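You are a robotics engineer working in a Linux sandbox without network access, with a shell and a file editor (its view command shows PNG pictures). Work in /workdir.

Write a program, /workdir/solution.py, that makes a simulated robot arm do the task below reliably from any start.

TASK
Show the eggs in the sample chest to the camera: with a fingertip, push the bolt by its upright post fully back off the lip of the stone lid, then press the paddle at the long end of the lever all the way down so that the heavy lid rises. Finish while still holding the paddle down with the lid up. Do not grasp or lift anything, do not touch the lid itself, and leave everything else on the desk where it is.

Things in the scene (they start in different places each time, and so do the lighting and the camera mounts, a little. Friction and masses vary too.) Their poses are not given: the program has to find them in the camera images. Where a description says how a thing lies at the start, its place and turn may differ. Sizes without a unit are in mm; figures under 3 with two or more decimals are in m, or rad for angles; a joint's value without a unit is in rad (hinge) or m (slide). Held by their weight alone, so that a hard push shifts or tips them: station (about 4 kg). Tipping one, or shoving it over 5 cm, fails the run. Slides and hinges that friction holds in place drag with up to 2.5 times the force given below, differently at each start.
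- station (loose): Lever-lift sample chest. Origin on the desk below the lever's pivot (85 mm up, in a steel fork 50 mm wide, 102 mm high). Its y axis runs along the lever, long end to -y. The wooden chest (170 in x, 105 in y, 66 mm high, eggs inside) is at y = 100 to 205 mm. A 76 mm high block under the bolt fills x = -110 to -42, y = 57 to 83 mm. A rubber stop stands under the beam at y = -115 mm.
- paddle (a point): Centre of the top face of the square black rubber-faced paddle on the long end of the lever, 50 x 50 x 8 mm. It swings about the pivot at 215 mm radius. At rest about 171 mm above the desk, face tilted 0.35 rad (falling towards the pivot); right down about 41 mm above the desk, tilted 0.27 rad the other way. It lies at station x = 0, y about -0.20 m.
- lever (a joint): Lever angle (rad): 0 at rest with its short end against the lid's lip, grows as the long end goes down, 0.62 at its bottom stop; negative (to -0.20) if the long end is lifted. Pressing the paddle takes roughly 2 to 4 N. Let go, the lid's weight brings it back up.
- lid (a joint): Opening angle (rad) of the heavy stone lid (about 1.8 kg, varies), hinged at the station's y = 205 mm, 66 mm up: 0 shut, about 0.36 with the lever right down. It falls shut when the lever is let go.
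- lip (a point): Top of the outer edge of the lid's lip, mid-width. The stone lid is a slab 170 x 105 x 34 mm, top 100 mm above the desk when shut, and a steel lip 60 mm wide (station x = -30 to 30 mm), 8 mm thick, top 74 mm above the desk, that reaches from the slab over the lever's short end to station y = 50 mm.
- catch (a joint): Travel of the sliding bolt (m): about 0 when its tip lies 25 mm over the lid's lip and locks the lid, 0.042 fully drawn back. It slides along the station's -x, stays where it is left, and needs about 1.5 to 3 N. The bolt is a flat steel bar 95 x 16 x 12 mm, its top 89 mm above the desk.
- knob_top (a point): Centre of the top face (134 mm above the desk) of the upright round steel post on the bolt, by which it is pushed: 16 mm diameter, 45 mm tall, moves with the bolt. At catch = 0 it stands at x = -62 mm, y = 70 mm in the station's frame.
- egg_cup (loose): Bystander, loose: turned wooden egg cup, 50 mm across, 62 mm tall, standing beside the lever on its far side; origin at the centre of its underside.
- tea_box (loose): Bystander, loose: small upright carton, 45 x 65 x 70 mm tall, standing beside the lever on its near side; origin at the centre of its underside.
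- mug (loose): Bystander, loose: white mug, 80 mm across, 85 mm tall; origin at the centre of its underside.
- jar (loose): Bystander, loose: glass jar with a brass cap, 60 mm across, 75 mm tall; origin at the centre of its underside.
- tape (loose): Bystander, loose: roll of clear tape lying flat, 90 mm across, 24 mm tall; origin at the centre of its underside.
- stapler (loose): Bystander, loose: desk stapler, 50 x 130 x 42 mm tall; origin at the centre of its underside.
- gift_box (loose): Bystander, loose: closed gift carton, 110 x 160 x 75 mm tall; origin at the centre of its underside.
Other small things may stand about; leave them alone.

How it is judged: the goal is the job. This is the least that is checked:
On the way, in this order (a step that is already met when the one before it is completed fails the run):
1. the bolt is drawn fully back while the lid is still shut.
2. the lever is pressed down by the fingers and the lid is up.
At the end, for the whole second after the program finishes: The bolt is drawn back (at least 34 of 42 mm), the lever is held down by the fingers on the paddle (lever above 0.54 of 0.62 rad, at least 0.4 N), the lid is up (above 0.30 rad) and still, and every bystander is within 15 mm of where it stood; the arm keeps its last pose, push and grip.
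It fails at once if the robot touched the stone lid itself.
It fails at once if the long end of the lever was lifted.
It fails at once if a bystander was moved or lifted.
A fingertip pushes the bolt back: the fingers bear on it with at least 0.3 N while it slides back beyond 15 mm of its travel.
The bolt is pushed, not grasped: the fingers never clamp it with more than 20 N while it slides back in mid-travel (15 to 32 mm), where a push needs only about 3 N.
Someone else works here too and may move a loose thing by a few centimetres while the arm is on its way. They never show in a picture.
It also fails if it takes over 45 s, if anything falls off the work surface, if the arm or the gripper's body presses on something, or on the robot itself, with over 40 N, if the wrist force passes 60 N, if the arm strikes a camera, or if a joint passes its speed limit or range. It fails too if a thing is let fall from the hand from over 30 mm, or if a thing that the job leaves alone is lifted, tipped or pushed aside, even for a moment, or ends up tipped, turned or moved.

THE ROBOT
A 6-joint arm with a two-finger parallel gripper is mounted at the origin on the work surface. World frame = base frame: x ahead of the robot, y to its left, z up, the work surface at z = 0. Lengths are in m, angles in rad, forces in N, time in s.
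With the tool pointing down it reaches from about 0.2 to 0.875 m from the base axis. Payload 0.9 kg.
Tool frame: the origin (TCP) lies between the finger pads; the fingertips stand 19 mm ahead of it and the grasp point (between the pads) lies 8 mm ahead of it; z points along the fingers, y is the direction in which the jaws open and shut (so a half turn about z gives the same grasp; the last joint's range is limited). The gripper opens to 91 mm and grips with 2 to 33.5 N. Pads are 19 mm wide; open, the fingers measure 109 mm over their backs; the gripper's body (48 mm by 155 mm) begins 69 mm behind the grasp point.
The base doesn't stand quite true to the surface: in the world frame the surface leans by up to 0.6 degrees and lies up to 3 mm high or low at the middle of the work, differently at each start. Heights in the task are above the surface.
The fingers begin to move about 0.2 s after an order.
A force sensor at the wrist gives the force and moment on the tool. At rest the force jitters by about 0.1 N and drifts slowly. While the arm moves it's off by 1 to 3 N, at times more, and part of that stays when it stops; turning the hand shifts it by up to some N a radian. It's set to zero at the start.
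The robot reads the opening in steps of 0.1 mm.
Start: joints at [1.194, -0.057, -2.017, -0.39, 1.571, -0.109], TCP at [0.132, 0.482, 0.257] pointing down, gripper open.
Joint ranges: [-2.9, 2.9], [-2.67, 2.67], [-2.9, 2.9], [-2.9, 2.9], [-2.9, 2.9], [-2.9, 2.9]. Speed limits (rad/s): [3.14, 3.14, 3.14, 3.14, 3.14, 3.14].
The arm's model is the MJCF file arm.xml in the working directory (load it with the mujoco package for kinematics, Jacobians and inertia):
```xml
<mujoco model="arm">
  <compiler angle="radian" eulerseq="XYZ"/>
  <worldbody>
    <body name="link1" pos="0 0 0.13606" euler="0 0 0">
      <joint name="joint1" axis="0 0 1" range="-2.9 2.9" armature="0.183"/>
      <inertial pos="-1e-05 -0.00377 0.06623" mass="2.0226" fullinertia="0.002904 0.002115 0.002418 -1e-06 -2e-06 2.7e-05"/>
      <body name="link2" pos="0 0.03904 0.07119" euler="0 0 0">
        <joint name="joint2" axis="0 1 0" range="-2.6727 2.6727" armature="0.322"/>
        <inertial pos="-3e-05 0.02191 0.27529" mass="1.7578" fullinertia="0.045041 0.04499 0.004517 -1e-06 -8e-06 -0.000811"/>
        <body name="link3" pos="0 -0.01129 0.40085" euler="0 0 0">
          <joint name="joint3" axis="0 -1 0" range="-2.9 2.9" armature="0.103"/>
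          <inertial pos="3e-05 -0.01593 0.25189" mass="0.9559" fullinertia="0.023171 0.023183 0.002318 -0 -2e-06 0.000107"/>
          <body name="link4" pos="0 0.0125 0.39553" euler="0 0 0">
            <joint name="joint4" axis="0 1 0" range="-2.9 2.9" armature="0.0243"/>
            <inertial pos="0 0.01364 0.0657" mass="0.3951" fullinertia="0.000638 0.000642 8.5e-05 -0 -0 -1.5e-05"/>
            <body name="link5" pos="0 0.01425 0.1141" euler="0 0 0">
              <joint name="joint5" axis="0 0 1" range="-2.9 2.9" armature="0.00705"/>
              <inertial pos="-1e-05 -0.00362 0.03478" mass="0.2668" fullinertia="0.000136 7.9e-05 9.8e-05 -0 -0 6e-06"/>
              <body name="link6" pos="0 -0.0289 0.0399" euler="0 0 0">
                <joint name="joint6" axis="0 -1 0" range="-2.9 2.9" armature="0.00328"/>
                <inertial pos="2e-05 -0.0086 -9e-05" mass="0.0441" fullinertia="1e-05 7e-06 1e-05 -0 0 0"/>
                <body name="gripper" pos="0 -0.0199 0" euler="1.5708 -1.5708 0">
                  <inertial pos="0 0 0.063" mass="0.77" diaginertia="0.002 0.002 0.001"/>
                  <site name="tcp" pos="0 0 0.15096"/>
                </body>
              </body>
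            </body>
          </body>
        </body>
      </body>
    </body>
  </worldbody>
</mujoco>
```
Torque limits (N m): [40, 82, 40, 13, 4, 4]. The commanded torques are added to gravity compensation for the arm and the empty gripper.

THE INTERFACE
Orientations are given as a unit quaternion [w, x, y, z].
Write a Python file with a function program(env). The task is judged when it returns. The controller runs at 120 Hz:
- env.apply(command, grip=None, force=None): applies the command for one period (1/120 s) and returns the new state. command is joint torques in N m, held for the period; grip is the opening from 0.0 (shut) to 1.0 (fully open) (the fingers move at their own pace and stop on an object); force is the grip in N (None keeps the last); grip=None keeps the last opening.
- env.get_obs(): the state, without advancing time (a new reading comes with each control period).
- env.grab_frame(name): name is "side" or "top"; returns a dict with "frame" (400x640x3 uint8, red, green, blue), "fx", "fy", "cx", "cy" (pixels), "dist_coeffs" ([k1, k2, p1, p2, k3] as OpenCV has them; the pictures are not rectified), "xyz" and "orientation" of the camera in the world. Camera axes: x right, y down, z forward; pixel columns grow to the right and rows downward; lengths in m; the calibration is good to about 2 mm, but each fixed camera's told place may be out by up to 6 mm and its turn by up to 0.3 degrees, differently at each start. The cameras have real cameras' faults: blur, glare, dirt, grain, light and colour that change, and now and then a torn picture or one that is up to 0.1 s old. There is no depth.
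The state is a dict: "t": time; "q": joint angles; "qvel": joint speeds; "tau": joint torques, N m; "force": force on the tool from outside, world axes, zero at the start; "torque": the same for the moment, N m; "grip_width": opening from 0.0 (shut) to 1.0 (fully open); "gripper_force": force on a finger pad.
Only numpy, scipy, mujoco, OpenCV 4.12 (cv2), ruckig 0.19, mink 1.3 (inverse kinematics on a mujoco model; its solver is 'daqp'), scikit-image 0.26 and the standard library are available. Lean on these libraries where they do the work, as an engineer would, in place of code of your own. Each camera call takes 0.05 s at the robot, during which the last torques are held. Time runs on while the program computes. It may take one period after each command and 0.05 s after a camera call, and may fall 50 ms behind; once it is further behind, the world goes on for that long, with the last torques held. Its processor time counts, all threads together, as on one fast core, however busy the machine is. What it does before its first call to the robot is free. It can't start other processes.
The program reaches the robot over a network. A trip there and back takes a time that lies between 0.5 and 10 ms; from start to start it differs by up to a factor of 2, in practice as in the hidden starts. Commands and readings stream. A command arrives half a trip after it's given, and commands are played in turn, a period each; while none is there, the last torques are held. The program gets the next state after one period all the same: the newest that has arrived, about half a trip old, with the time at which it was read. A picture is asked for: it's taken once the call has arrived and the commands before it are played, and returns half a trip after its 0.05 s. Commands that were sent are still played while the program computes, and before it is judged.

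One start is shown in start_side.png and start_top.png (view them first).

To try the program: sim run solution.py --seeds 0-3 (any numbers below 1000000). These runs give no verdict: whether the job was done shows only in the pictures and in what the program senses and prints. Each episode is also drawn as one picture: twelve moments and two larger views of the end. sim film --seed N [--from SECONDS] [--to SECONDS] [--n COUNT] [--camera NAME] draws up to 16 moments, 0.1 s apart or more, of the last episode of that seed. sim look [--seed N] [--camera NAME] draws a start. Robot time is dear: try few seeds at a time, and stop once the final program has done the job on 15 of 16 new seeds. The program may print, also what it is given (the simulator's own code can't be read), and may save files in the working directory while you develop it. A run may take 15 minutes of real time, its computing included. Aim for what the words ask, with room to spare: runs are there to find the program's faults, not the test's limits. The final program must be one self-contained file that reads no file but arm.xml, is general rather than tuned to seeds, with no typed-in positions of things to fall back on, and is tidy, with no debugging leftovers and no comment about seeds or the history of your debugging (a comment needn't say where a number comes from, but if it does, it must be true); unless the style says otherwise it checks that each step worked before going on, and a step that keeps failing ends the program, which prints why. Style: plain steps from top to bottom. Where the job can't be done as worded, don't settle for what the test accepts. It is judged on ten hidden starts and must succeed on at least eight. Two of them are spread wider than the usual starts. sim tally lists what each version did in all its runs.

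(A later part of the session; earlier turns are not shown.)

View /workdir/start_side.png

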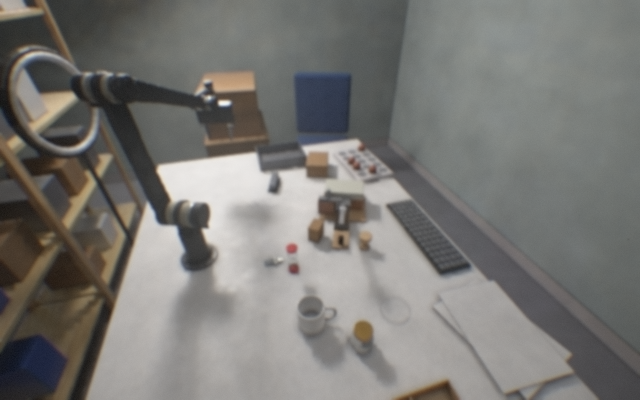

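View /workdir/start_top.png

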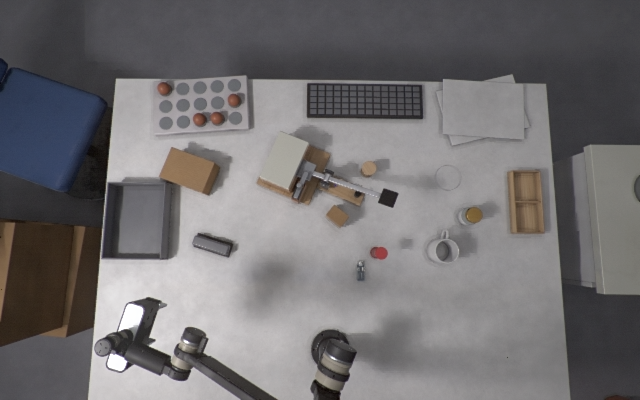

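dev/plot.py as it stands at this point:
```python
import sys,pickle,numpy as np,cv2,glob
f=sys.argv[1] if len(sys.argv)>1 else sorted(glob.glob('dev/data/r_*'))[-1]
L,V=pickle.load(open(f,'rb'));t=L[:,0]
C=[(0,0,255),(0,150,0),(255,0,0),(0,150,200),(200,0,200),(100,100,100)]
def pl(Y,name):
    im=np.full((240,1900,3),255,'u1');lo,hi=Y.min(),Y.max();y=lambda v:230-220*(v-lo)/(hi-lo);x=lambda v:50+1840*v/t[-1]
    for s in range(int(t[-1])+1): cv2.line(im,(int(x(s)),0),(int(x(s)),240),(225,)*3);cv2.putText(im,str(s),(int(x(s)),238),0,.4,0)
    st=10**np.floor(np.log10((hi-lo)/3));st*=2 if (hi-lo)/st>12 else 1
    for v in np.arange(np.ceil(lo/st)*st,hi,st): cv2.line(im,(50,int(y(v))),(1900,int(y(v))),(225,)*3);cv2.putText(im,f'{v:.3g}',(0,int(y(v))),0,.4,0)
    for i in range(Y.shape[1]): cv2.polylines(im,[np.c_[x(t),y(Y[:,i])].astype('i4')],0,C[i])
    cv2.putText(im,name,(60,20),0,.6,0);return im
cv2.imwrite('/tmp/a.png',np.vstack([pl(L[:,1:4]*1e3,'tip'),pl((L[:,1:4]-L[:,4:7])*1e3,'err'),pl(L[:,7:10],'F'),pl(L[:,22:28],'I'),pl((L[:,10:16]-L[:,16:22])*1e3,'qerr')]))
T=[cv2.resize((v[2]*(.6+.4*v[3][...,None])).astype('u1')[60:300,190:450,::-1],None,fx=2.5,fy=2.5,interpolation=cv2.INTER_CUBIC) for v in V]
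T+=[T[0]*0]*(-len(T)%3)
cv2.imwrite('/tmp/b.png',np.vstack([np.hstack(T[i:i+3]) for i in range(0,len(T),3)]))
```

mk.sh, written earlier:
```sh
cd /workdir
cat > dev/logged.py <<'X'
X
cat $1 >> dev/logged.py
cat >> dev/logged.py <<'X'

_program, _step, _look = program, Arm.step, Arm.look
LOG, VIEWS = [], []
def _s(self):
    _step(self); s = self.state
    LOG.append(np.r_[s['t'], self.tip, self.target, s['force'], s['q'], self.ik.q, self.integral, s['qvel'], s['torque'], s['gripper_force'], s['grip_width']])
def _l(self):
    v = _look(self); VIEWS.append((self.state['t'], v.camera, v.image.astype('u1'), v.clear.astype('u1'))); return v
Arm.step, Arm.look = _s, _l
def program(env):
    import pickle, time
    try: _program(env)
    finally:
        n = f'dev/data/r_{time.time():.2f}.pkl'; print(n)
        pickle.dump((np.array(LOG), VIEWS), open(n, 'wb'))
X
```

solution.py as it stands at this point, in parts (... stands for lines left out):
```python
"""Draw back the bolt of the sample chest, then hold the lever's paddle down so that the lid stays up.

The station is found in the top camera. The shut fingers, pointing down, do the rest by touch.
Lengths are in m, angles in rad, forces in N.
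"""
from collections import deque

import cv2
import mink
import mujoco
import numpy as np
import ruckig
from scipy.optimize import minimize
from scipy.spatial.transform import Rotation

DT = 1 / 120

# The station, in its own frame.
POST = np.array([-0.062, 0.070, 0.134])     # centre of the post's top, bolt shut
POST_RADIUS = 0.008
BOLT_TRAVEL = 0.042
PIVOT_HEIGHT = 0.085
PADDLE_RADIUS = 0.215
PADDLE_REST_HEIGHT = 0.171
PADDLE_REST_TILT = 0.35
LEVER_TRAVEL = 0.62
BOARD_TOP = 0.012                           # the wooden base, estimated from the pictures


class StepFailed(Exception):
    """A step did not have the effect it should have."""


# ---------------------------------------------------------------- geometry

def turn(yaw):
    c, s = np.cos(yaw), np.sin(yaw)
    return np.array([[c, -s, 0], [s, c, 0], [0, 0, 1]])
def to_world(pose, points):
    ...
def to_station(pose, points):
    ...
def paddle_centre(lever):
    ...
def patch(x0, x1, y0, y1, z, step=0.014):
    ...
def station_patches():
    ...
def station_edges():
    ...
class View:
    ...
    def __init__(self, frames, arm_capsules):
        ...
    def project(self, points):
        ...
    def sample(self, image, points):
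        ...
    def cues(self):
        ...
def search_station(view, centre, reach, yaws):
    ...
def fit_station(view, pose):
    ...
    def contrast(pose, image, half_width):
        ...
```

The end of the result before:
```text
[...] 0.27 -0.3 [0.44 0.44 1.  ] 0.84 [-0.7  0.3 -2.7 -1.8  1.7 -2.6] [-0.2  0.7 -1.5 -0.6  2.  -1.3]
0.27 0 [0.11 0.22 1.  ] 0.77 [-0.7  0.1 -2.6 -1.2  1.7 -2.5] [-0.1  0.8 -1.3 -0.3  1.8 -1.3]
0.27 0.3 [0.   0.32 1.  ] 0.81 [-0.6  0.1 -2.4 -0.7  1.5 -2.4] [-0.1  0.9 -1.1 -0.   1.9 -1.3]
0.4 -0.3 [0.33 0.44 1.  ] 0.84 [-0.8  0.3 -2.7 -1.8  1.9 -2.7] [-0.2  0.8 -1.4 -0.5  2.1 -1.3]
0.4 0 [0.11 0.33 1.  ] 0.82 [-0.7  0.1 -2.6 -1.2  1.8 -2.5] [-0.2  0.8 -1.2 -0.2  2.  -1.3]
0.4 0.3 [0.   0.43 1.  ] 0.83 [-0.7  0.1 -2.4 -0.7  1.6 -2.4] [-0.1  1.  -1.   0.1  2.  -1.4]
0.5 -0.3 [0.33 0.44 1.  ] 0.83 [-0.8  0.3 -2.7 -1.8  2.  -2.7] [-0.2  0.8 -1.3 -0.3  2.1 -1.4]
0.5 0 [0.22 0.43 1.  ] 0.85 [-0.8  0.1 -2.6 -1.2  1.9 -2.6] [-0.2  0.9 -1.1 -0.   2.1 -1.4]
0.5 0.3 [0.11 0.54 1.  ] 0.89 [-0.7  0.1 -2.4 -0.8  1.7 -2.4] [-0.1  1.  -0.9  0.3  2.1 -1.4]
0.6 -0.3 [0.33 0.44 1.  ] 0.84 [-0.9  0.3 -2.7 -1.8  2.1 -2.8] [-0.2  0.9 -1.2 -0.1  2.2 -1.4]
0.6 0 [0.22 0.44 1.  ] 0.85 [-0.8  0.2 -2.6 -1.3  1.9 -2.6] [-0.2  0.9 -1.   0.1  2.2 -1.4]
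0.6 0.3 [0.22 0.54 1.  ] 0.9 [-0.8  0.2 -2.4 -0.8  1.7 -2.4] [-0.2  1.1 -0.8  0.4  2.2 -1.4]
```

```bash
cd /workdir; cat dev/part_vision.py dev/part_arm.py > dev/fing.py; cat >> dev/fing.py <<'E'
def program(env):
    import pickle
    arm=Arm(env);out=[]
    def jm(q1,T):
        q0=arm.ik.q;n=int(T/DT)
        for i in range(n+60):
            s=min(1,(i+1)/n);s=s**3*(10-15*s+6*s*s)
            def solve(): arm.ik.update(q0+s*(q1-q0));return arm.ik.q
            arm.solve=solve;arm.step()
    q=np.array([0,-.25,-.65,-.4,1.571,0.])
    for q6,T in((0,2.5),(1.571,1.2)):
        q[5]=q6;jm(q.copy(),T);v=arm.look();out.append((v,arm.tip,arm.data.site('tcp').xmat.reshape(3,3).copy()));print(arm.tip,out[-1][2])
    ims=[]
    for v,tip,R in out:
        side=R[:,1] if abs(R[2,1])<.5 else R[:,0]
        A,B=np.meshgrid(np.arange(-.09,.09,.0002),np.arange(-.15,.03,.0002))
        im=v.sample(v.image,tip+A[...,None]*side+B[...,None]*R[:,2]).astype('u1')[...,::-1].copy()
        im=(255*(im/255)**.6).astype('u1')
        for k in range(0,900,50): im[k,::6]=(0,0,255);im[::6,k]=(0,0,255)
        ims.append(im)
    cv2.imwrite('dev/data/fing.png',np.hstack(ims))
E
python - <<'E'
import mujoco,numpy as np
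m=mujoco.MjModel.from_xml_path('/workdir/arm.xml');d=mujoco.MjData(m)
for q in ([0,-.25,-.65,-.4,1.571,0.],):
    d.qpos[:]=q;mujoco.mj_forward(m,d);print(d.site('tcp').xpos,d.site('tcp').xmat.reshape(3,3)[:,2],d.xpos[-2])
E
```

```text
[0.25461476 0.05454124 1.1139458 ] [9.99999979e-01 2.07346409e-04 1.34924849e-11] [0.08375476 0.05450589 1.1139458 ]
```

```bash
cd /workdir; sed -i 's/q=np.array(\[0,-.25,-.65,-.4,1.571,0.\])/q=np.array([0,-.42,-1.36,-.94,1.571,0.])/' dev/fing.py; sim run dev/fing.py --seeds 1
```

View /workdir/dev/data/fing.png

```text
seed 1: ran (6.5 s, 0.17 s of it while the program computed)
  peaks (forces smoothed over 0.04 s; joint_speed as a share of its limit): {'wrist_N': 1.04, 'joint_speed': 0.86}
  printed:
    [0.37460086 0.05489558 0.96079422] [[-0.00122833  0.00237492  0.99999643]
     [-0.00141099 -0.99999619  0.00237319]
     [ 0.99999825 -0.00140807  0.00123168]]
    [0.3747155  0.05458984 0.96045658] [[-6.71156929e-04 -3.04609629e-04  9.99999728e-01]
     [-9.99974804e-01  7.06708311e-03 -6.68987499e-04]
     [-7.06687741e-03 -9.99974981e-01 -3.09345076e-04]]
seed 1 drawn, picture: /workdir/pics/film_8_1.png
1 run
```

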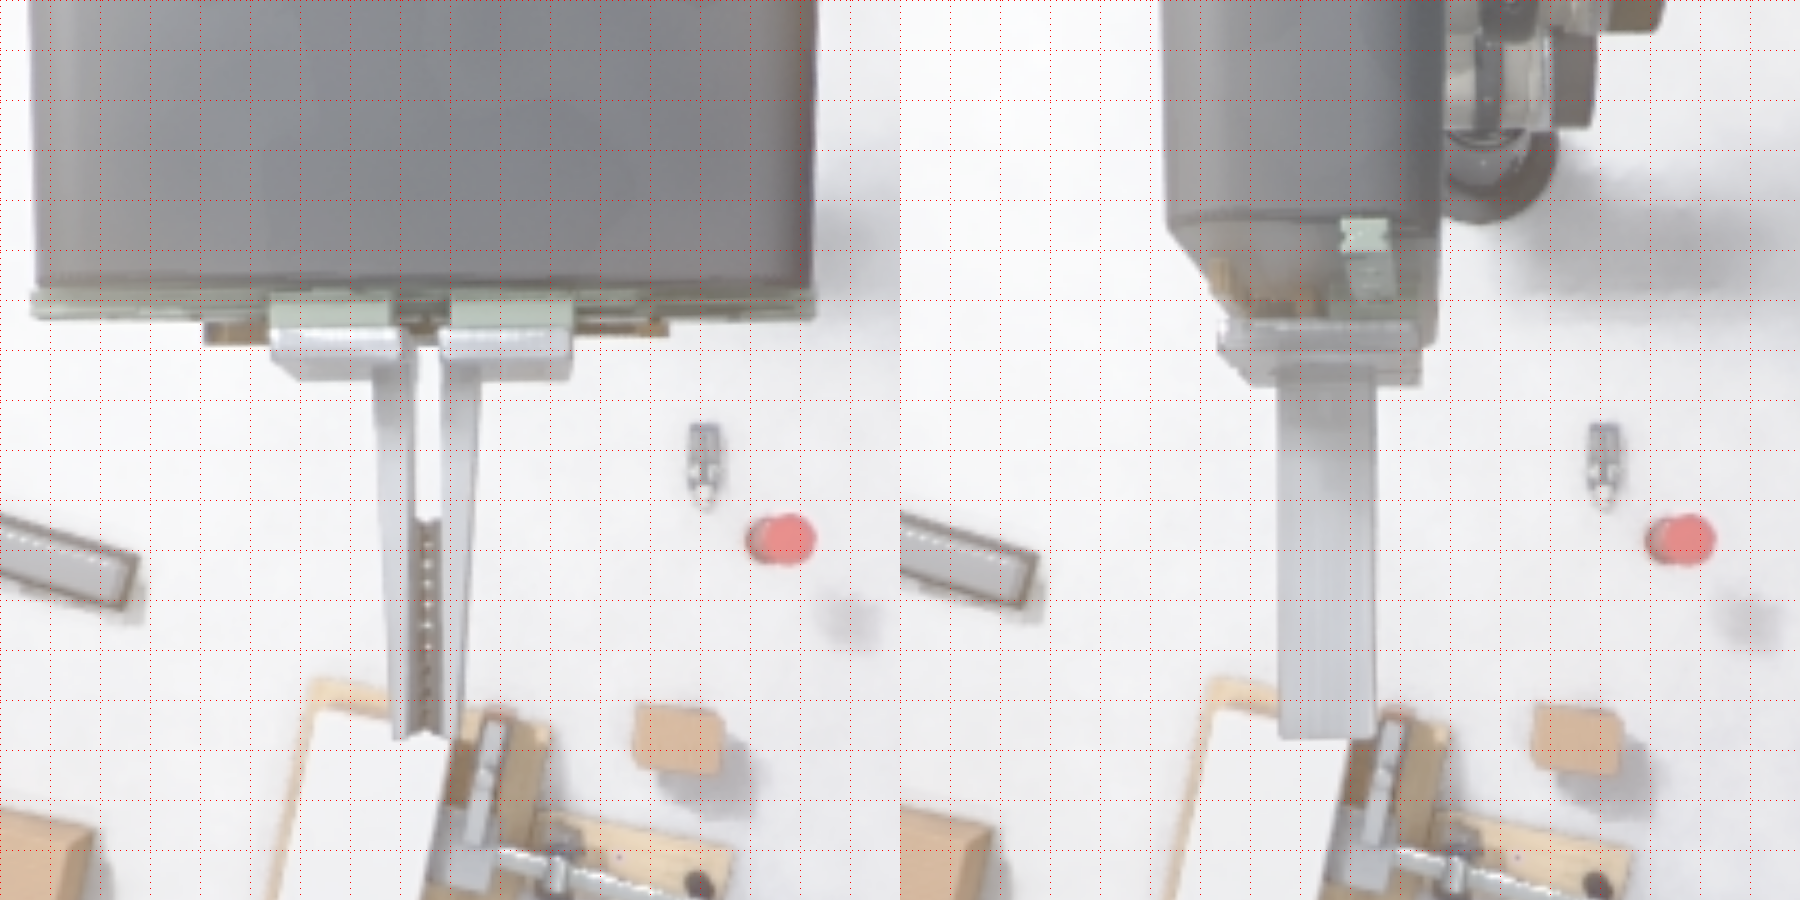

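```bash
cd /workdir; python - <<'E'
v=open('dev/part_vision.py').read()
v=v.replace('''from collections import deque

''','')
v=v.replace('''DT = 1 / 120
''','''DT = 1 / 120
TRIES = 3
''')
v=v.replace('''

class StepFailed''','''
# The shut fingers, measured in a picture.
TIP_HALF_WIDTH = 0.0095                     # across the pads
TIP_HALF_THICKNESS = 0.008                  # along the jaws

# Fingertip heights.
TRAVEL_HEIGHT = 0.22                        # clears the whole station
HOVER_HEIGHT = 0.16                         # clears the post
POST_HEIGHT = 0.115                         # meets the post, but clears the lid, the fork and the bolt

TOUCH = 0.5                                 # least force that counts as a contact
HOLD = 8.0                                  # keeps the lever on its stop
FINAL_LEAN = 0.35                           # of the hand, away from the chest: the side camera sees past it


class StepFailed''')
v+='''

def locate_station(arm, last=None):
    """The station's pose: anywhere in front of the robot, or near where it was last seen."""
    for _ in range(TRIES):
        view = arm.look()
        if last is None:
            guess = search_station(view, (0.52, 0), 0.35, np.arange(-np.pi, np.pi, 0.05))
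        else:
            guess = search_station(view, last[:2], 0.08, last[2] + np.arange(-0.4, 0.41, 0.04))
        pose, contrast = fit_station(view, guess)
        print("look", round(arm.state["t"], 1), pose.round(4), contrast)  # DEV
        if contrast > 1.7:
            return pose
    raise StepFailed("the top camera does not show the station clearly")


# ---------------------------------------------------------------- the arm

class Arm:
    """Moves the tip of the shut fingers along smooth paths, and senses what it touches."""

    TIP = 0.019                                             # ahead of the TCP
    BANDWIDTH, DAMPING, INTEGRAL_RATE = 24.0, 0.8, 5.0
    TORQUE_LIMIT = 0.7 * np.array([40, 82, 40, 13, 4, 4])
    INTEGRAL_LIMIT = np.array([10, 12, 10, 4, 2.5, 0.5])
    WRIST_FORCE_LIMIT = 25.0

    def __init__(self, env):
        self.env = env
        self.model = mujoco.MjModel.from_xml_path("arm.xml")
        self.model.jnt_range[:] *= 0.92                     # the IK tilts the hand sooner than near a limit
        self.data = mujoco.MjData(self.model)
        self.ik = mink.Configuration(self.model)
        self.task = mink.FrameTask("tcp", "site", position_cost=1.0, orientation_cost=0.03)
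        self.limits = [mink.ConfigurationLimit(self.model)]
        self.inertia = np.zeros((6, 6))
        self.integral = np.zeros(6)
        self.speed_ref = np.zeros(6)
        self.read(env.get_obs())
        self.target, self.target_hand = self.tip, self.hand
        self.ik.update(self.state["q"])

    def read(self, state):
        self.state = state
        self.data.qpos[:] = state["q"]
        mujoco.mj_forward(self.model, self.data)
        tcp = self.data.site("tcp")
        self.hand = tcp.xmat.reshape(3, 3).copy()
        self.tip = tcp.xpos + self.TIP * self.hand[:, 2]
        self.touch = 2 * state["gripper_force"]             # a load on the tip reads as half on each pad

    def touching(self):
        return self.touch > TOUCH

    def solve(self):
        """The joint angles for the present target."""
        self.task.set_target(mink.SE3.from_rotation_and_translation(
            mink.SO3.from_matrix(self.target_hand), self.target - self.TIP * self.target_hand[:, 2]))
        for _ in range(2):
            speed = mink.solve_ik(self.ik, [self.task], DT, "daqp", damping=1e-7, limits=self.limits)
            self.ik.integrate_inplace(speed, DT)
        return self.ik.q

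    def step(self, integrate=True):
        """One period of computed-torque control, with an integral term for friction and load."""
        q_ref = self.ik.q
        speed_ref = (self.solve() - q_ref) / DT
        accel_ref = (speed_ref - self.speed_ref) / DT
        self.speed_ref = speed_ref
        mujoco.mj_fullM(self.model, self.data, self.inertia)
        spring = self.inertia @ (self.BANDWIDTH ** 2 * (q_ref - self.state["q"]))
        damper = self.inertia @ (2 * self.DAMPING * self.BANDWIDTH * (speed_ref - self.state["qvel"]))
        if integrate:
            self.integral = np.clip(self.integral + self.INTEGRAL_RATE * DT * spring,
                                    -self.INTEGRAL_LIMIT, self.INTEGRAL_LIMIT)
        torque = self.inertia @ accel_ref + spring + damper + self.integral
        self.read(self.env.apply(np.clip(torque, -self.TORQUE_LIMIT, self.TORQUE_LIMIT), grip=0.0, force=10.0))
        if np.linalg.norm(self.state["force"]) > self.WRIST_FORCE_LIMIT:
            raise Collision(f"over {self.WRIST_FORCE_LIMIT:.0f} N at the wrist")

    def wait(self, seconds):
        for _ in range(round(seconds / DT)):
            self.step()

    def follow(self, path, length, speed, until=None):
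        """Follow path(0..1) -> (tip, hand). Returns True if until() ended the move early."""
        planner, plan, out = ruckig.Ruckig(1, DT), ruckig.InputParameter(1), ruckig.OutputParameter(1)
        plan.current_position, plan.target_position = [0.0], [length]
        plan.max_velocity, plan.max_acceleration, plan.max_jerk = [speed], [0.8], [5.0]
        result = ruckig.Result.Working
        while result == ruckig.Result.Working:
            result = planner.update(plan, out)
            out.pass_to_input(plan)
            self.target, self.target_hand = path(out.new_position[0] / length)
            self.step()
            if until is not None and until():
                return True
        return False

    def move(self, goal, speed, hand=None, until=None):
        """Follow a straight line to goal, turning the hand on the way."""
        start, start_hand = self.target, self.target_hand
        swing = np.zeros(3) if hand is None else Rotation.from_matrix(hand @ start_hand.T).as_rotvec()

        def line(s):
            return start + s * (goal - start), Rotation.from_rotvec(s * swing).as_matrix() @ start_hand

        length = max(np.linalg.norm(goal - start), 0.25 * np.linalg.norm(swing), 1e-4)
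        return self.follow(line, length, speed, until)

    def rise(self, height):
        """Go straight up, if the tip is below height."""
        self.move(np.append(self.target[:2], max(height, self.target[2])), 0.2)

    def bear(self, force, seconds):
        """Settle on pushing along the fingers with the given force."""
        for _ in range(round(seconds / DT)):
            speed = np.clip(0.002 * (force - self.touch), -0.01, 0.01)
            self.target = self.target + speed * DT * self.target_hand[:, 2]
            self.step(integrate=False)

    def look(self):
        """Come to rest on gravity compensation alone and take pictures."""
        self.wait(0.25)
        self.integral[:] = 0
        self.read(self.env.apply(np.zeros(6)))
        joints = [self.data.body(f"link{i}").xpos for i in range(2, 7)]
        capsules = [(a, b, 0.045) for a, b in zip(joints, joints[1:])] + [(joints[-1], self.tip, 0.02)]
        for back in (0.09, 0.14):
            middle = self.tip - back * self.hand[:, 2]
            capsules.append((middle - 0.06 * self.hand[:, 1], middle + 0.06 * self.hand[:, 1], 0.035))
        return View([self.env.grab_frame("top") for _ in range(3)], capsules)


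# ---------------------------------------------------------------- the steps

def hand_down(pose, point, twist):
    """The hand pointing down over a station point; at twist 0 the jaws open along the lever."""
    x, y, _ = to_world(pose, point)
    yaw = pose[2] + twist
    yaw += np.pi * round((np.arctan2(y, x) - yaw) / np.pi)  # the half turn that suits the last joint
    return turn(yaw) @ np.diag([1.0, -1, -1])


def leaned(pose, hand, lean):
    """The hand turned about the lever's axis, its wrist away from the chest."""
    return Rotation.from_rotvec(lean * turn(pose[2])[:, 0]).as_matrix() @ hand


def hover(arm, pose, point, twist):
    """Go to a point over the station, following it if it has been moved. Returns its present pose."""
    goal = to_world(pose, point)
    if np.linalg.norm((goal - arm.target)[:2]) > 0.1:
        arm.rise(TRAVEL_HEIGHT)
        arm.move(np.append(goal[:2], TRAVEL_HEIGHT), 0.35, hand_down(pose, point, twist))
    for _ in range(TRIES):
        arm.move(goal, 0.2, hand_down(pose, point, twist))
        pose = locate_station(arm, pose)
        goal, last_goal = to_world(pose, point), goal
        if np.linalg.norm(goal - last_goal) < 0.006:
            return pose
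    raise StepFailed("the station does not stay in one place")


def feel_post(arm, pose):
    """Touch the post from the lever's side, where the bolt cannot give. Returns the pose and the post's y."""
    for dx in (0.0, -0.012, 0.012):
        x, y = POST[0] + dx, POST[1] - 0.036
        pose = hover(arm, pose, [x, y, HOVER_HEIGHT], 0)
        if not arm.move(to_world(pose, [x, y, POST_HEIGHT]), 0.06, until=arm.touching):
            found = arm.move(to_world(pose, [x, POST[1], POST_HEIGHT]), 0.025, until=arm.touching)
            y = to_station(pose, arm.tip)[1]
            arm.move(to_world(pose, [x, y - 0.008, POST_HEIGHT]), 0.05)
            if found:
                return pose, y + TIP_HALF_THICKNESS + POST_RADIUS
        print("The post was not where it was expected.")
        arm.rise(HOVER_HEIGHT)
    raise StepFailed("the fingertip could not find the post")


def push_post(arm, pose, start, travel):
    """Push the post back from behind, by travel at most.

    The station itself slides under a few newtons more than the bolt does, so the push ends as soon
    as the force rises above the bolt's drag. It slants down, so friction does not lift the station.
    Returns the fingertip's place at the first contact and at the end, and whether it met a stop.
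    """
    direction = turn(pose[2]) @ [-1, 0, -0.1]
    if not arm.move(start + 0.045 * direction, 0.025, until=arm.touching):
        raise StepFailed("the fingertip missed the post")
    first, drags = arm.tip, []

    def at_stop():
        drags.append(arm.touch)
        slid = np.linalg.norm(arm.tip - first) > 0.006
        return arm.touch > 12 or (slid and arm.touch > np.median(drags) + 2.0)

    stopped = arm.move(first + travel * direction, 0.02, until=at_stop)
    last = arm.tip
    print("push", round(arm.state["t"], 1), to_station(pose, first).round(4), to_station(pose, last).round(4), stopped, np.round(np.percentile(drags, [10, 50, 90, 100]), 1))  # DEV
    arm.move(last - 0.012 * direction, 0.06)
    return first, last, stopped


def draw_bolt(arm, pose, post_y):
    """Push the bolt to its stop. Returns the pose and the post's x."""
    drawn = 0.0
    reach = POST_RADIUS + TIP_HALF_WIDTH
    x = POST[0] + reach + 0.02
    for _ in range(TRIES):
        arm.rise(POST[2] + 0.012)
        arm.move(to_world(pose, [x, post_y, POST[2] + 0.012]), 0.15)
        start = to_world(pose, [x, post_y, POST_HEIGHT + 0.003])
        if arm.move(start, 0.06, until=arm.touching):
            raise StepFailed("something is in the way behind the post")
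        first, last, stopped = push_post(arm, pose, start, BOLT_TRAVEL - drawn + 0.006)
        first_x = to_station(pose, first)[0]

        # The camera shows how much of the stroke moved the station, not the bolt.
        arm.rise(HOVER_HEIGHT)
        pose = locate_station(arm, pose)
        last_x = to_station(pose, last)[0]
        drawn += first_x - last_x
        print(f"The bolt has slid {1000 * drawn:.0f} mm" + (" and met a stop." if stopped else "."))
        if drawn > (0.032 if stopped else 0.039):
            return pose, last_x - reach
        x = last_x + 0.012
    raise StepFailed("the bolt does not slide fully back")


def press_paddle(arm, pose, offset):
    """Press the paddle to the lever's stop and keep it there. Offset is the camera's error, found by touch."""
    rest = paddle_centre(0) + offset
    for _ in range(TRIES):
        pose = hover(arm, pose, [*rest[:2], TRAVEL_HEIGHT], np.pi / 2)
        hand = leaned(pose, hand_down(pose, rest, np.pi / 2), FINAL_LEAN - LEVER_TRAVEL)
        arm.move(to_world(pose, rest + [0, 0, 0.025]), 0.15, hand)
        if not arm.move(to_world(pose, rest - [0, 0, 0.015]), 0.03, until=arm.touching):
            print("The paddle was not where it was expected.")
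            arm.rise(TRAVEL_HEIGHT)
            continue

        # The hand turns with the lever about its pivot, so the fingertip does not slip on the paddle.
        pivot = to_world(pose, offset + [0, 0, PIVOT_HEIGHT])
        axis = turn(pose[2])[:, 0]
        first, spoke = arm.tip, arm.target - pivot

        def swing(start, end, until=None):
            def arc(s):
                angle = start + s * (end - start)
                return pivot + Rotation.from_rotvec(angle * axis).apply(spoke), leaned(pose, hand, angle)
            return arm.follow(arc, PADDLE_RADIUS * max(abs(end - start), 1e-3), 0.035, until)

        def lever_angle(tip):
            a, b = first - pivot, tip - pivot
            return np.arctan2(np.cross(a, b) @ axis, a @ b)

        if swing(0, LEVER_TRAVEL + 0.06, until=lambda: arm.touch > 0.8 * HOLD):
            arm.bear(HOLD, 1.0)
        lever = lever_angle(arm.tip)
        print(f"The lever is at {lever:.2f} rad under {arm.touch:.1f} N.")
        print("paddle", round(arm.state["t"], 1), offset.round(4), to_station(pose, first).round(4), to_station(pose, arm.tip).round(4))  # DEV
        if lever > LEVER_TRAVEL - 0.05 and arm.touch > 0.6 * HOLD:
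            return

        # Let the lid down gently before trying again.
        arm.move(pivot + Rotation.from_rotvec(lever * axis).apply(spoke), 0.035, leaned(pose, hand, lever))
        swing(lever, -0.1)
    raise StepFailed("the lever does not go all the way down")


def program(env):
    arm = Arm(env)
    try:
        pose = locate_station(arm)
        pose, post_y = feel_post(arm, pose)
        pose, post_x = draw_bolt(arm, pose, post_y)
        offset = np.array([post_x - (POST[0] - BOLT_TRAVEL), post_y - POST[1], 0])
        press_paddle(arm, pose, offset)
    except StepFailed as reason:
        print(f"Gave up: {reason}.")
        return
    print("Done: the bolt is back and the paddle is held down.")
'''
v=v.replace('raise Collision(','raise StepFailed(')
open('dev/work.py','w').write(v)
E
sed -i 's/^def _s(self):/def _s(self, *a, **k):/; s/_step(self); s/_step(self, *a, **k); s/' dev/mk.sh; sh dev/mk.sh dev/work.py; sim run dev/logged.py --seeds 0-2; python dev/plot.py
```

View /tmp/a.png

```text
seed 0: ran (23.67 s, 0.05 s of it while the program computed)
  peaks (forces smoothed over 0.04 s; joint_speed as a share of its limit): {'wrist_N': 12.05, 'joint_speed': 0.36}
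  printed:
    look 0.3 [ 0.5882  0.0961 -0.0176] 3.2558913
    look 3.7 [ 0.5882  0.0951 -0.0168] 3.8332787
    push 11.3 [-0.0539  0.0719  0.1151] [-0.0914  0.0717  0.1113] True [1.6 1.7 1.7 4.3]
    look 12.7 [ 0.5882  0.0951 -0.0172] 3.698598
    The bolt has slid 38 mm and met a stop.
    look 15.7 [ 0.5859  0.0978 -0.0326] 2.238659
    The lever is at 0.61 rad under 7.7 N.
    paddle 22.4 [-0.005   0.0021  0.    ] [-0.005  -0.195   0.1717] [-0.0044 -0.2112  0.0425]
    Done: the bolt is back and the paddle is held down.
    dev/data/r_1799217477.99.pkl
seed 1: ran (23.04 s)
  peaks (forces smoothed over 0.04 s; joint_speed as a share of its limit): {'wrist_N': 11.18, 'joint_speed': 0.37}
  printed:
    look 0.3 [0.5696 0.0262 0.213 ] 3.0529444
    look 3.7 [0.5698 0.0256 0.2149] 3.3010335
    push 10.6 [-0.0426  0.0611  0.1162] [-0.0822  0.0622  0.1123] True [2.5 2.5 2.5 5. ]
    look 12.0 [0.5699 0.0256 0.2139] 3.397179
    The bolt has slid 40 mm and met a stop.
    look 15.0 [0.5688 0.0255 0.2064] 2.45692
    The lever is at 0.62 rad under 7.6 N.
    paddle 21.7 [ 0.0041 -0.008   0.    ] [ 0.0039 -0.2053  0.1703] [ 0.0053 -0.2172  0.0403]
    Done: the bolt is back and the paddle is held down.
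    dev/data/r_1799217479.61.pkl
seed 2: ran (23.95 s, 0.07 s of it while the program computed)
  peaks (forces smoothed over 0.04 s; joint_speed as a share of its limit): {'wrist_N': 10.65, 'joint_speed': 0.39}
  printed:
    look 0.3 [0.6192 0.0748 0.3372] 2.5712874
    look 3.8 [0.6192 0.0745 0.3381] 2.8901722
    push 11.5 [-0.0563  0.0738  0.1148] [-0.0913  0.0739  0.1113] True [2.9 3.  3.  5.6]
    look 12.9 [0.6214 0.0752 0.329 ] 2.905334
    The bolt has slid 38 mm and met a stop.
    look 15.9 [0.6175 0.075  0.3269] 1.9010528
    The lever is at 0.61 rad under 7.6 N.
    paddle 22.6 [-0.0078  0.0038  0.    ] [-0.0078 -0.1933  0.1691] [-0.0077 -0.2054  0.0401]
    Done: the bolt is back and the paddle is held down.
    dev/data/r_1799217480.13.pkl
seed 0 drawn, picture: /workdir/pics/film_11_0.png
seed 1 drawn, picture: /workdir/pics/film_11_1.png
seed 2 drawn, picture: /workdir/pics/film_11_2.png
3 run
```

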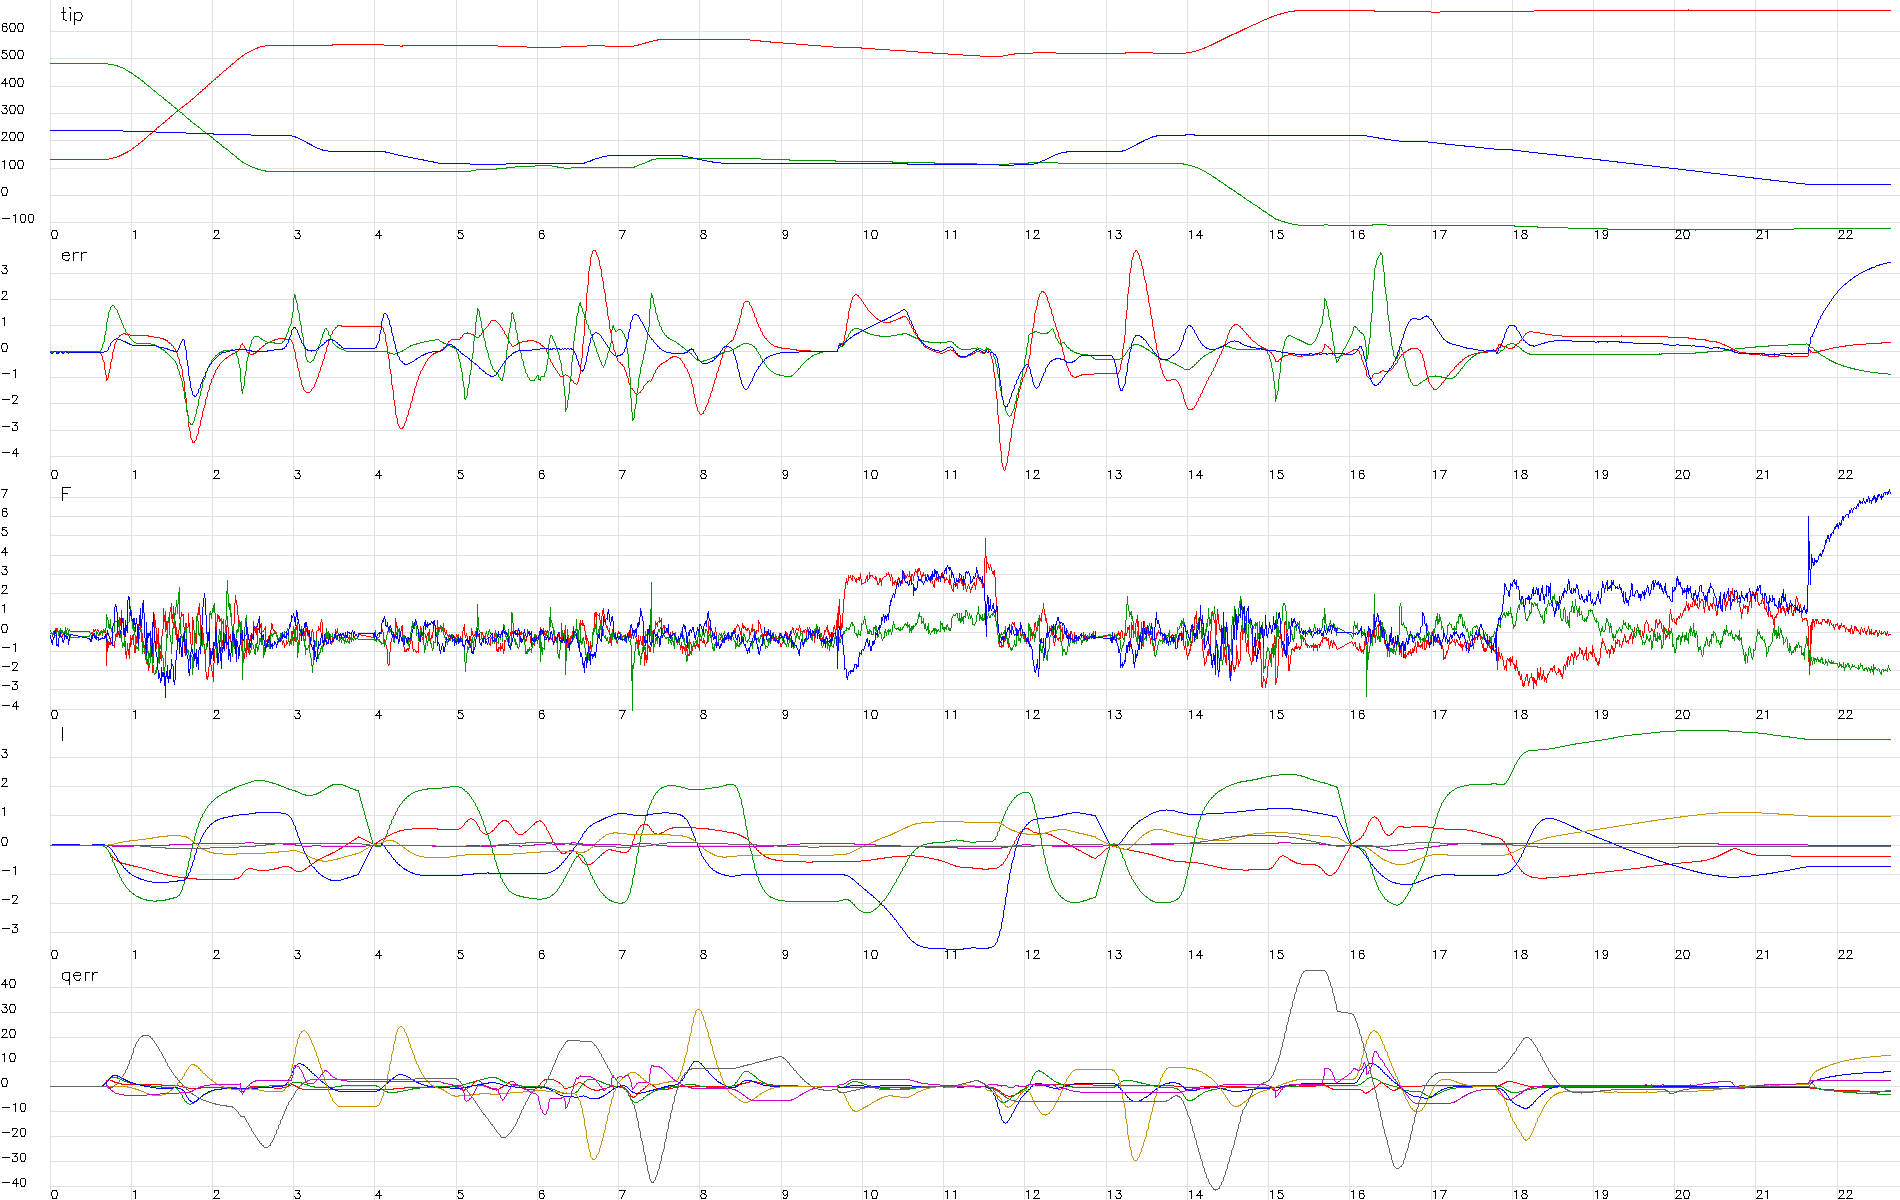

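View /workdir/pics/film_11_0.png

View /workdir/pics/film_11_2.png

View /tmp/b.png

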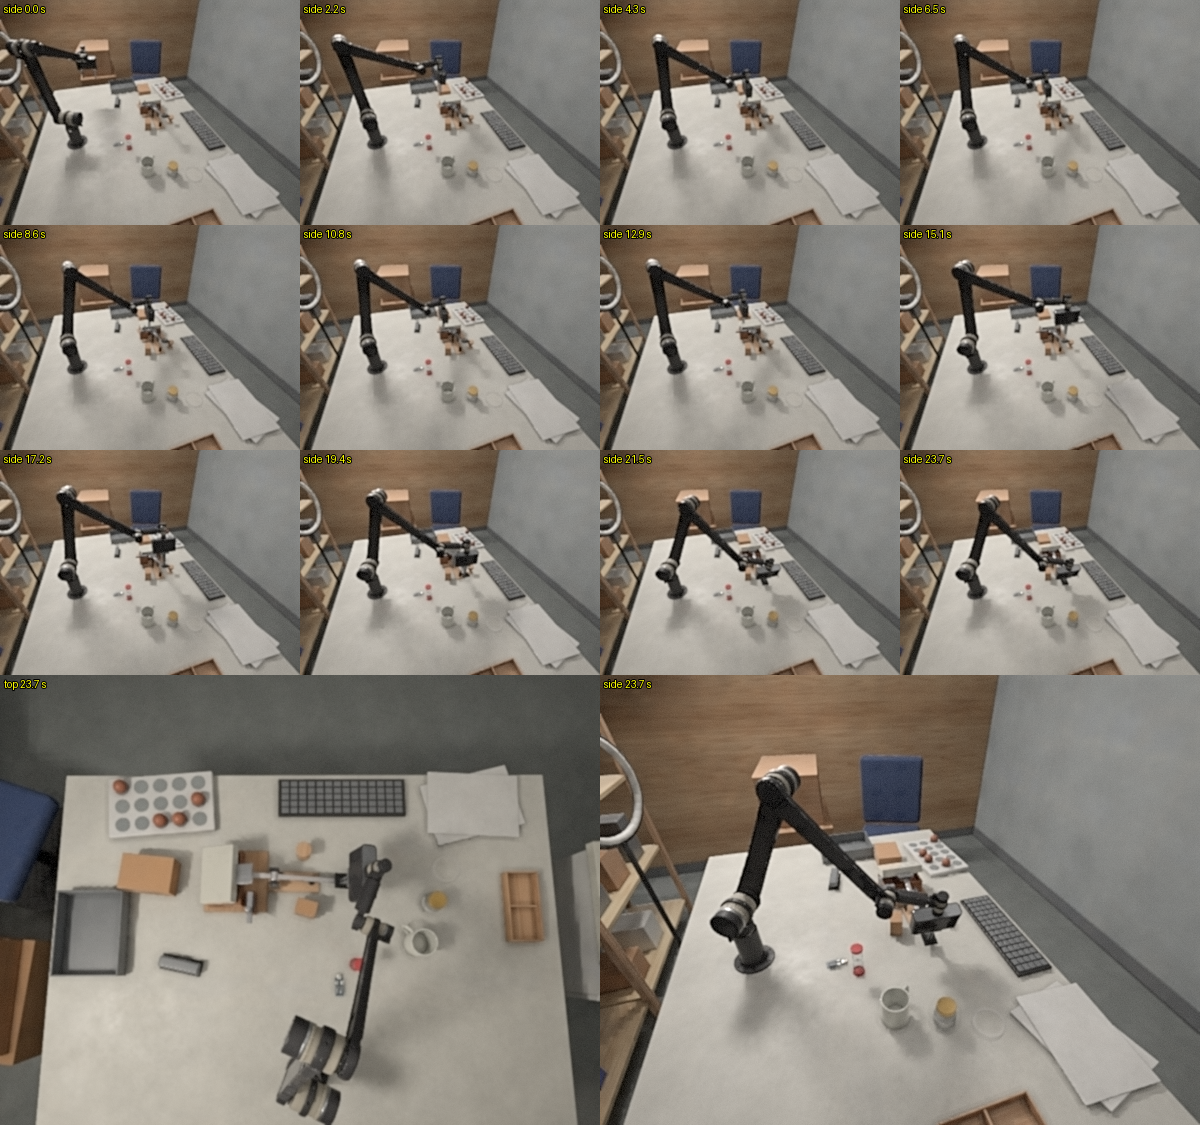

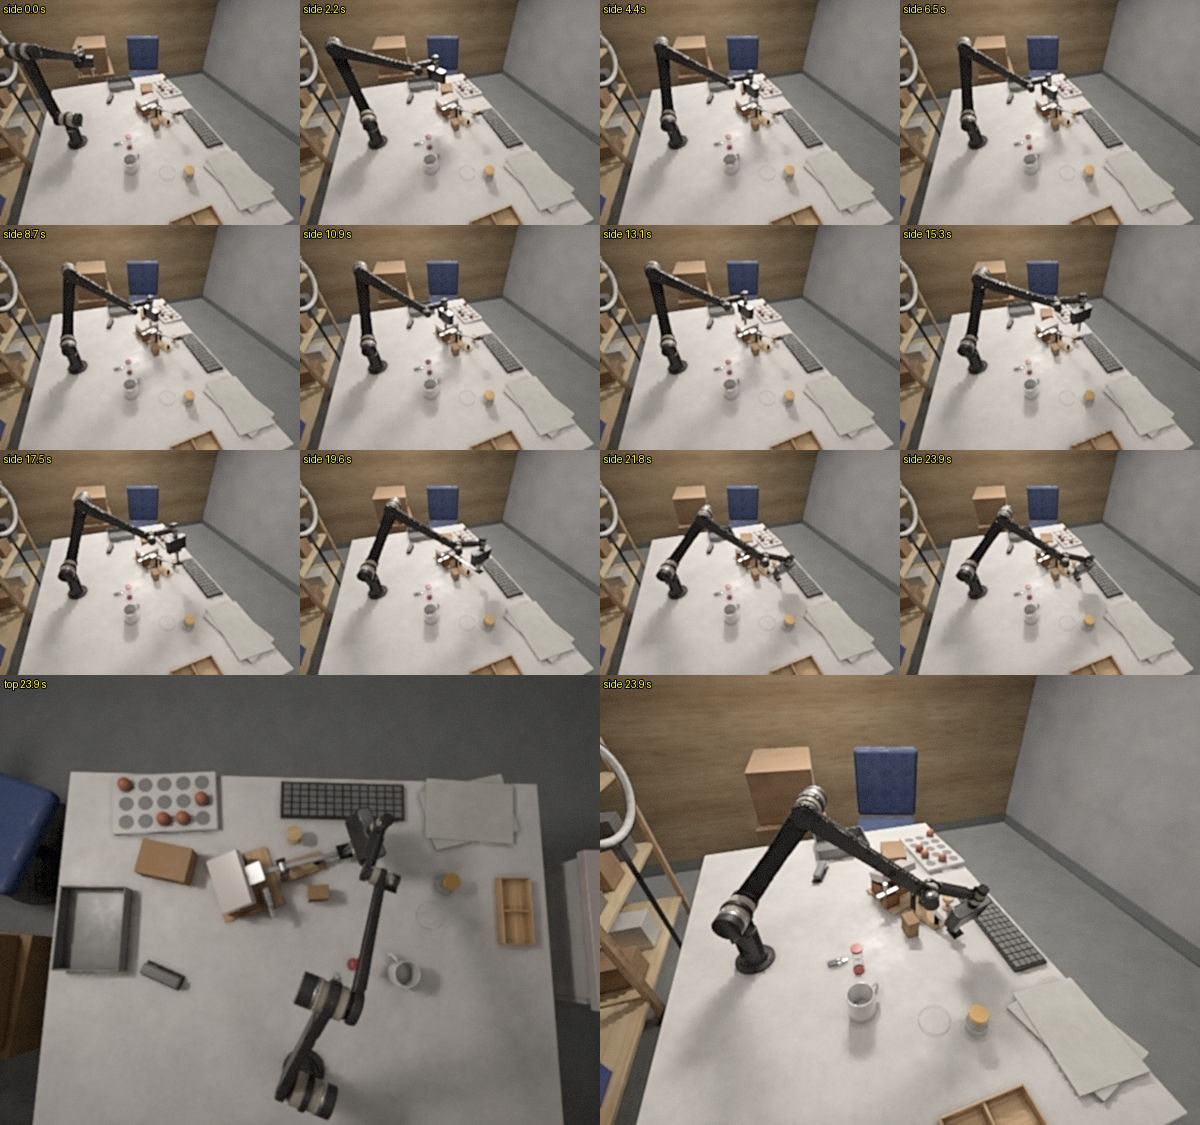

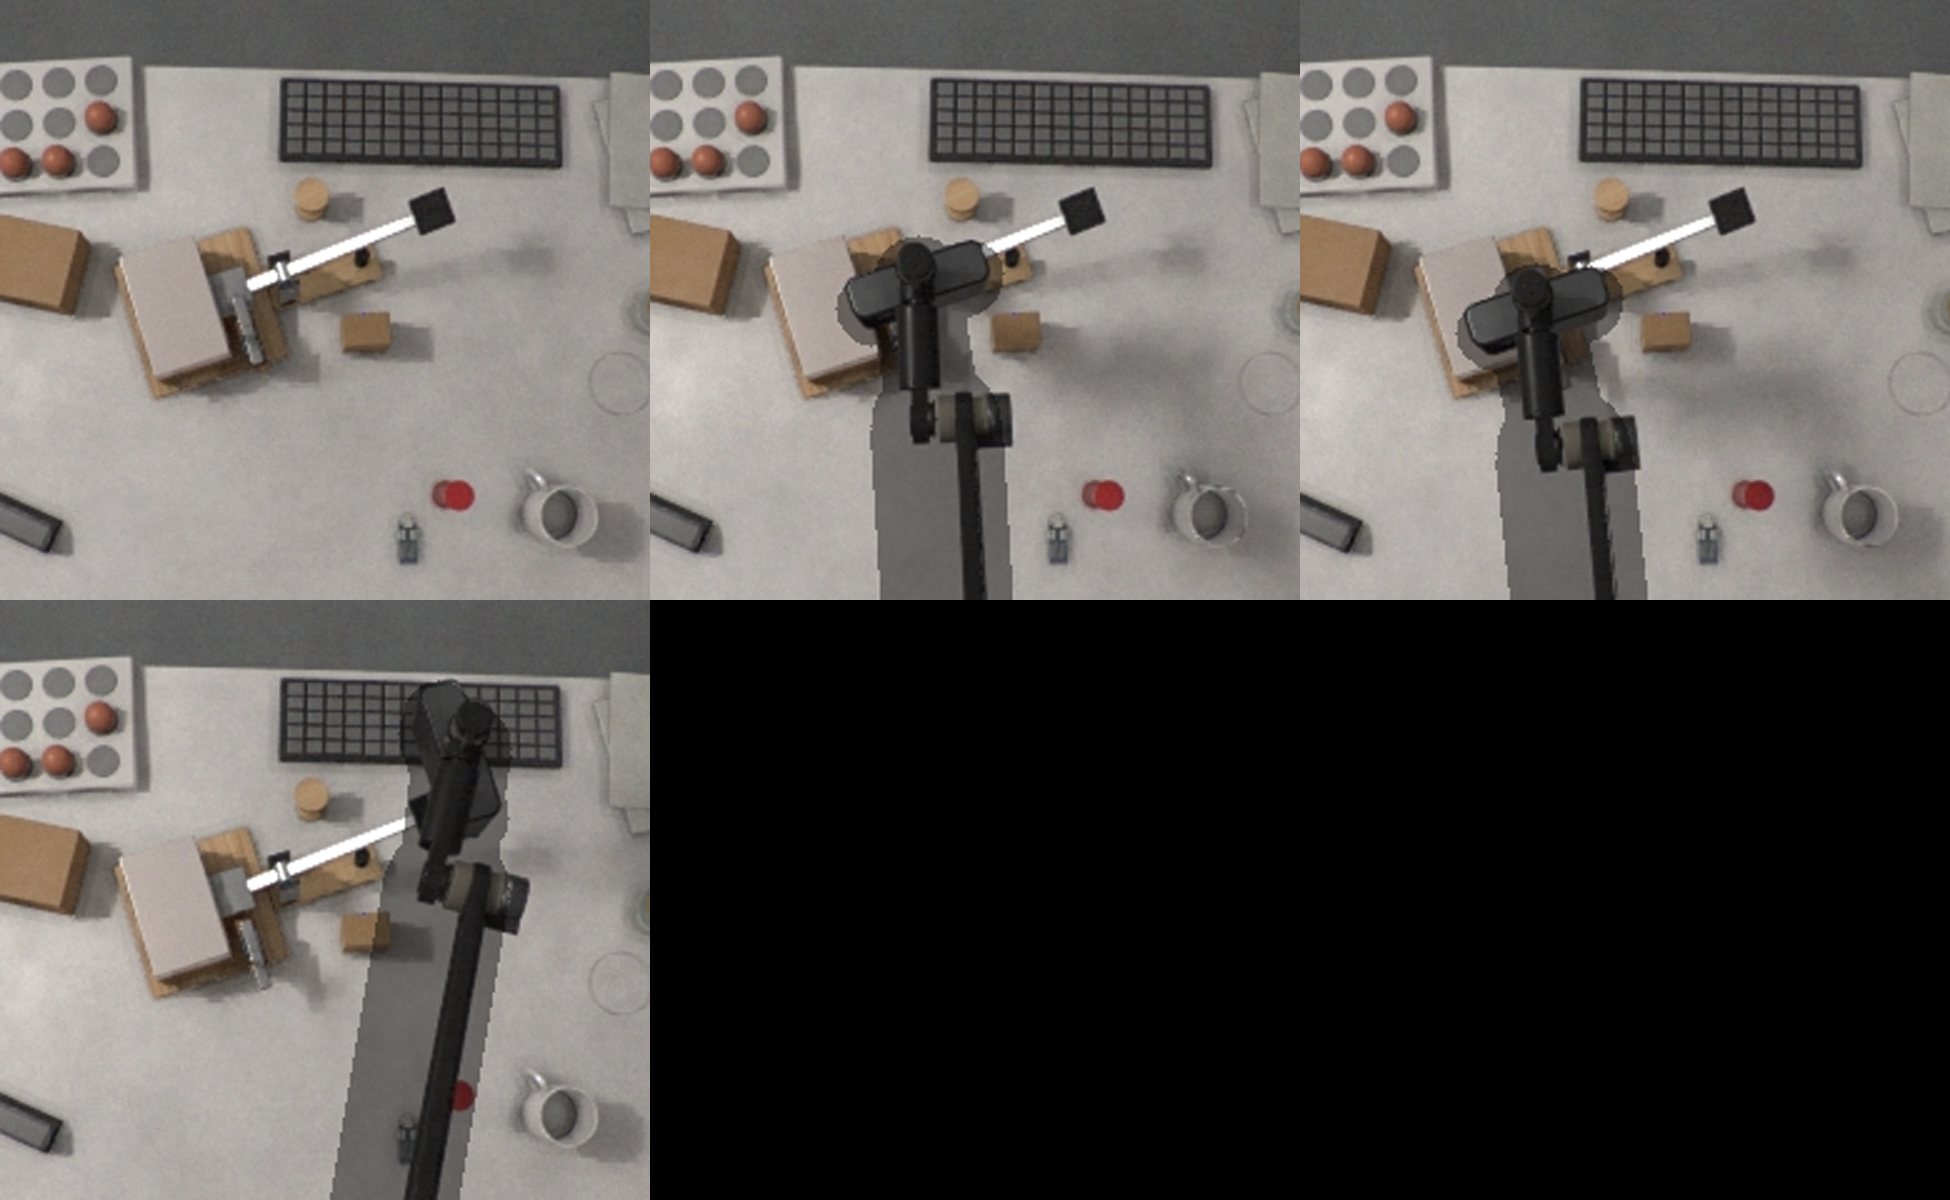

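```bash
cd /workdir; for s in $(seq 100 135); do sim look --seed $s --camera top >/dev/null; done; ls pics/look* | wc -l; cat > dev/v2.py <<'E'
import sys,glob,pickle,numpy as np,cv2
sys.path.insert(0,'dev');import work as S
from scipy.optimize import least_squares
for f in sorted(glob.glob('dev/data/c_*')):
    fr=pickle.load(open(f,'rb'))[1];vs=[S.View(fr[n],[]) for n in('top','side')];uv=[]
    for v,g in zip(vs,((378,253),(291,250))):
        r=v.image[...,0]/(v.image[...,1]+v.image[...,2]+1);m=np.zeros_like(r,'u1');sl=np.s_[g[1]-22:g[1]+35,g[0]-25:g[0]+25];m[sl]=r[sl]>.85
        n,l,st,c=cv2.connectedComponentsWithStats(m);k=[i for i in range(1,n) if st[i,4]>15];uv.append(min(c[k],key=lambda c:c[1]))
    print('hourglass',least_squares(lambda p:np.concatenate([v.project(p[None])[0]-u for v,u in zip(vs,uv)]),[.3,-.15,.1],diff_step=1e-2).x.round(3))
cal=fr['top'][0];rng=np.random.default_rng(0);W=[];P=[]
for f in sorted(glob.glob('pics/look_*')):
    if f[-6:] in('_1.png','_2.png'):continue
    v=S.View([dict(cal,frame=cv2.imread(f)[...,::-1])],[]);Y=np.arange(-np.pi,np.pi,.05)
    p,c=S.fit_station(v,S.search_station(v,(.52,0),.35,Y));P.append(np.r_[p,c,S.to_world(p,S.paddle_centre(.62))[:2]])
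    W+=[S.fit_station(v,p+rng.choice([-1,1],3)*rng.uniform(.3,1,3)*[.05,.05,.3])[1] for _ in range(3)]
P=np.array(P);print(P.min(0).round(3),P.max(0).round(3),np.sort(P[:,3]).round(2));print(np.sort(W).round(2)[-25:])
E
python dev/v2.py
```

```text
50
hourglass [ 0.326 -0.167  0.02 ]
hourglass [ 0.322 -0.147  0.094]
hourglass [ 0.321 -0.158  0.1  ]
hourglass [ 0.324 -0.152  0.102]
hourglass [ 0.331 -0.143  0.174]
hourglass [ 0.319 -0.167  0.018]
[ 0.463 -0.109 -0.612  2.242  0.412 -0.318] [0.62  0.242 0.745 3.733 0.705 0.064] [2.24 2.4  2.4  2.42 2.49 2.49 2.5  2.53 2.54 2.54 2.58 2.63 2.65 2.67
 2.71 2.73 2.75 2.79 2.79 2.82 2.84 2.87 2.88 2.91 2.92 2.93 2.93 2.93
 2.95 2.96 2.96 2.98 3.03 3.03 3.09 3.09 3.16 3.18 3.25 3.26 3.26 3.32
 3.34 3.39 3.48 3.52 3.56 3.73]
[2.79 2.79 2.91 2.92 2.93 2.94 2.94 2.95 2.95 3.02 3.03 3.03 3.08 3.09
 3.16 3.17 3.17 3.17 3.24 3.25 3.25 3.25 3.26 3.48 3.51]
```

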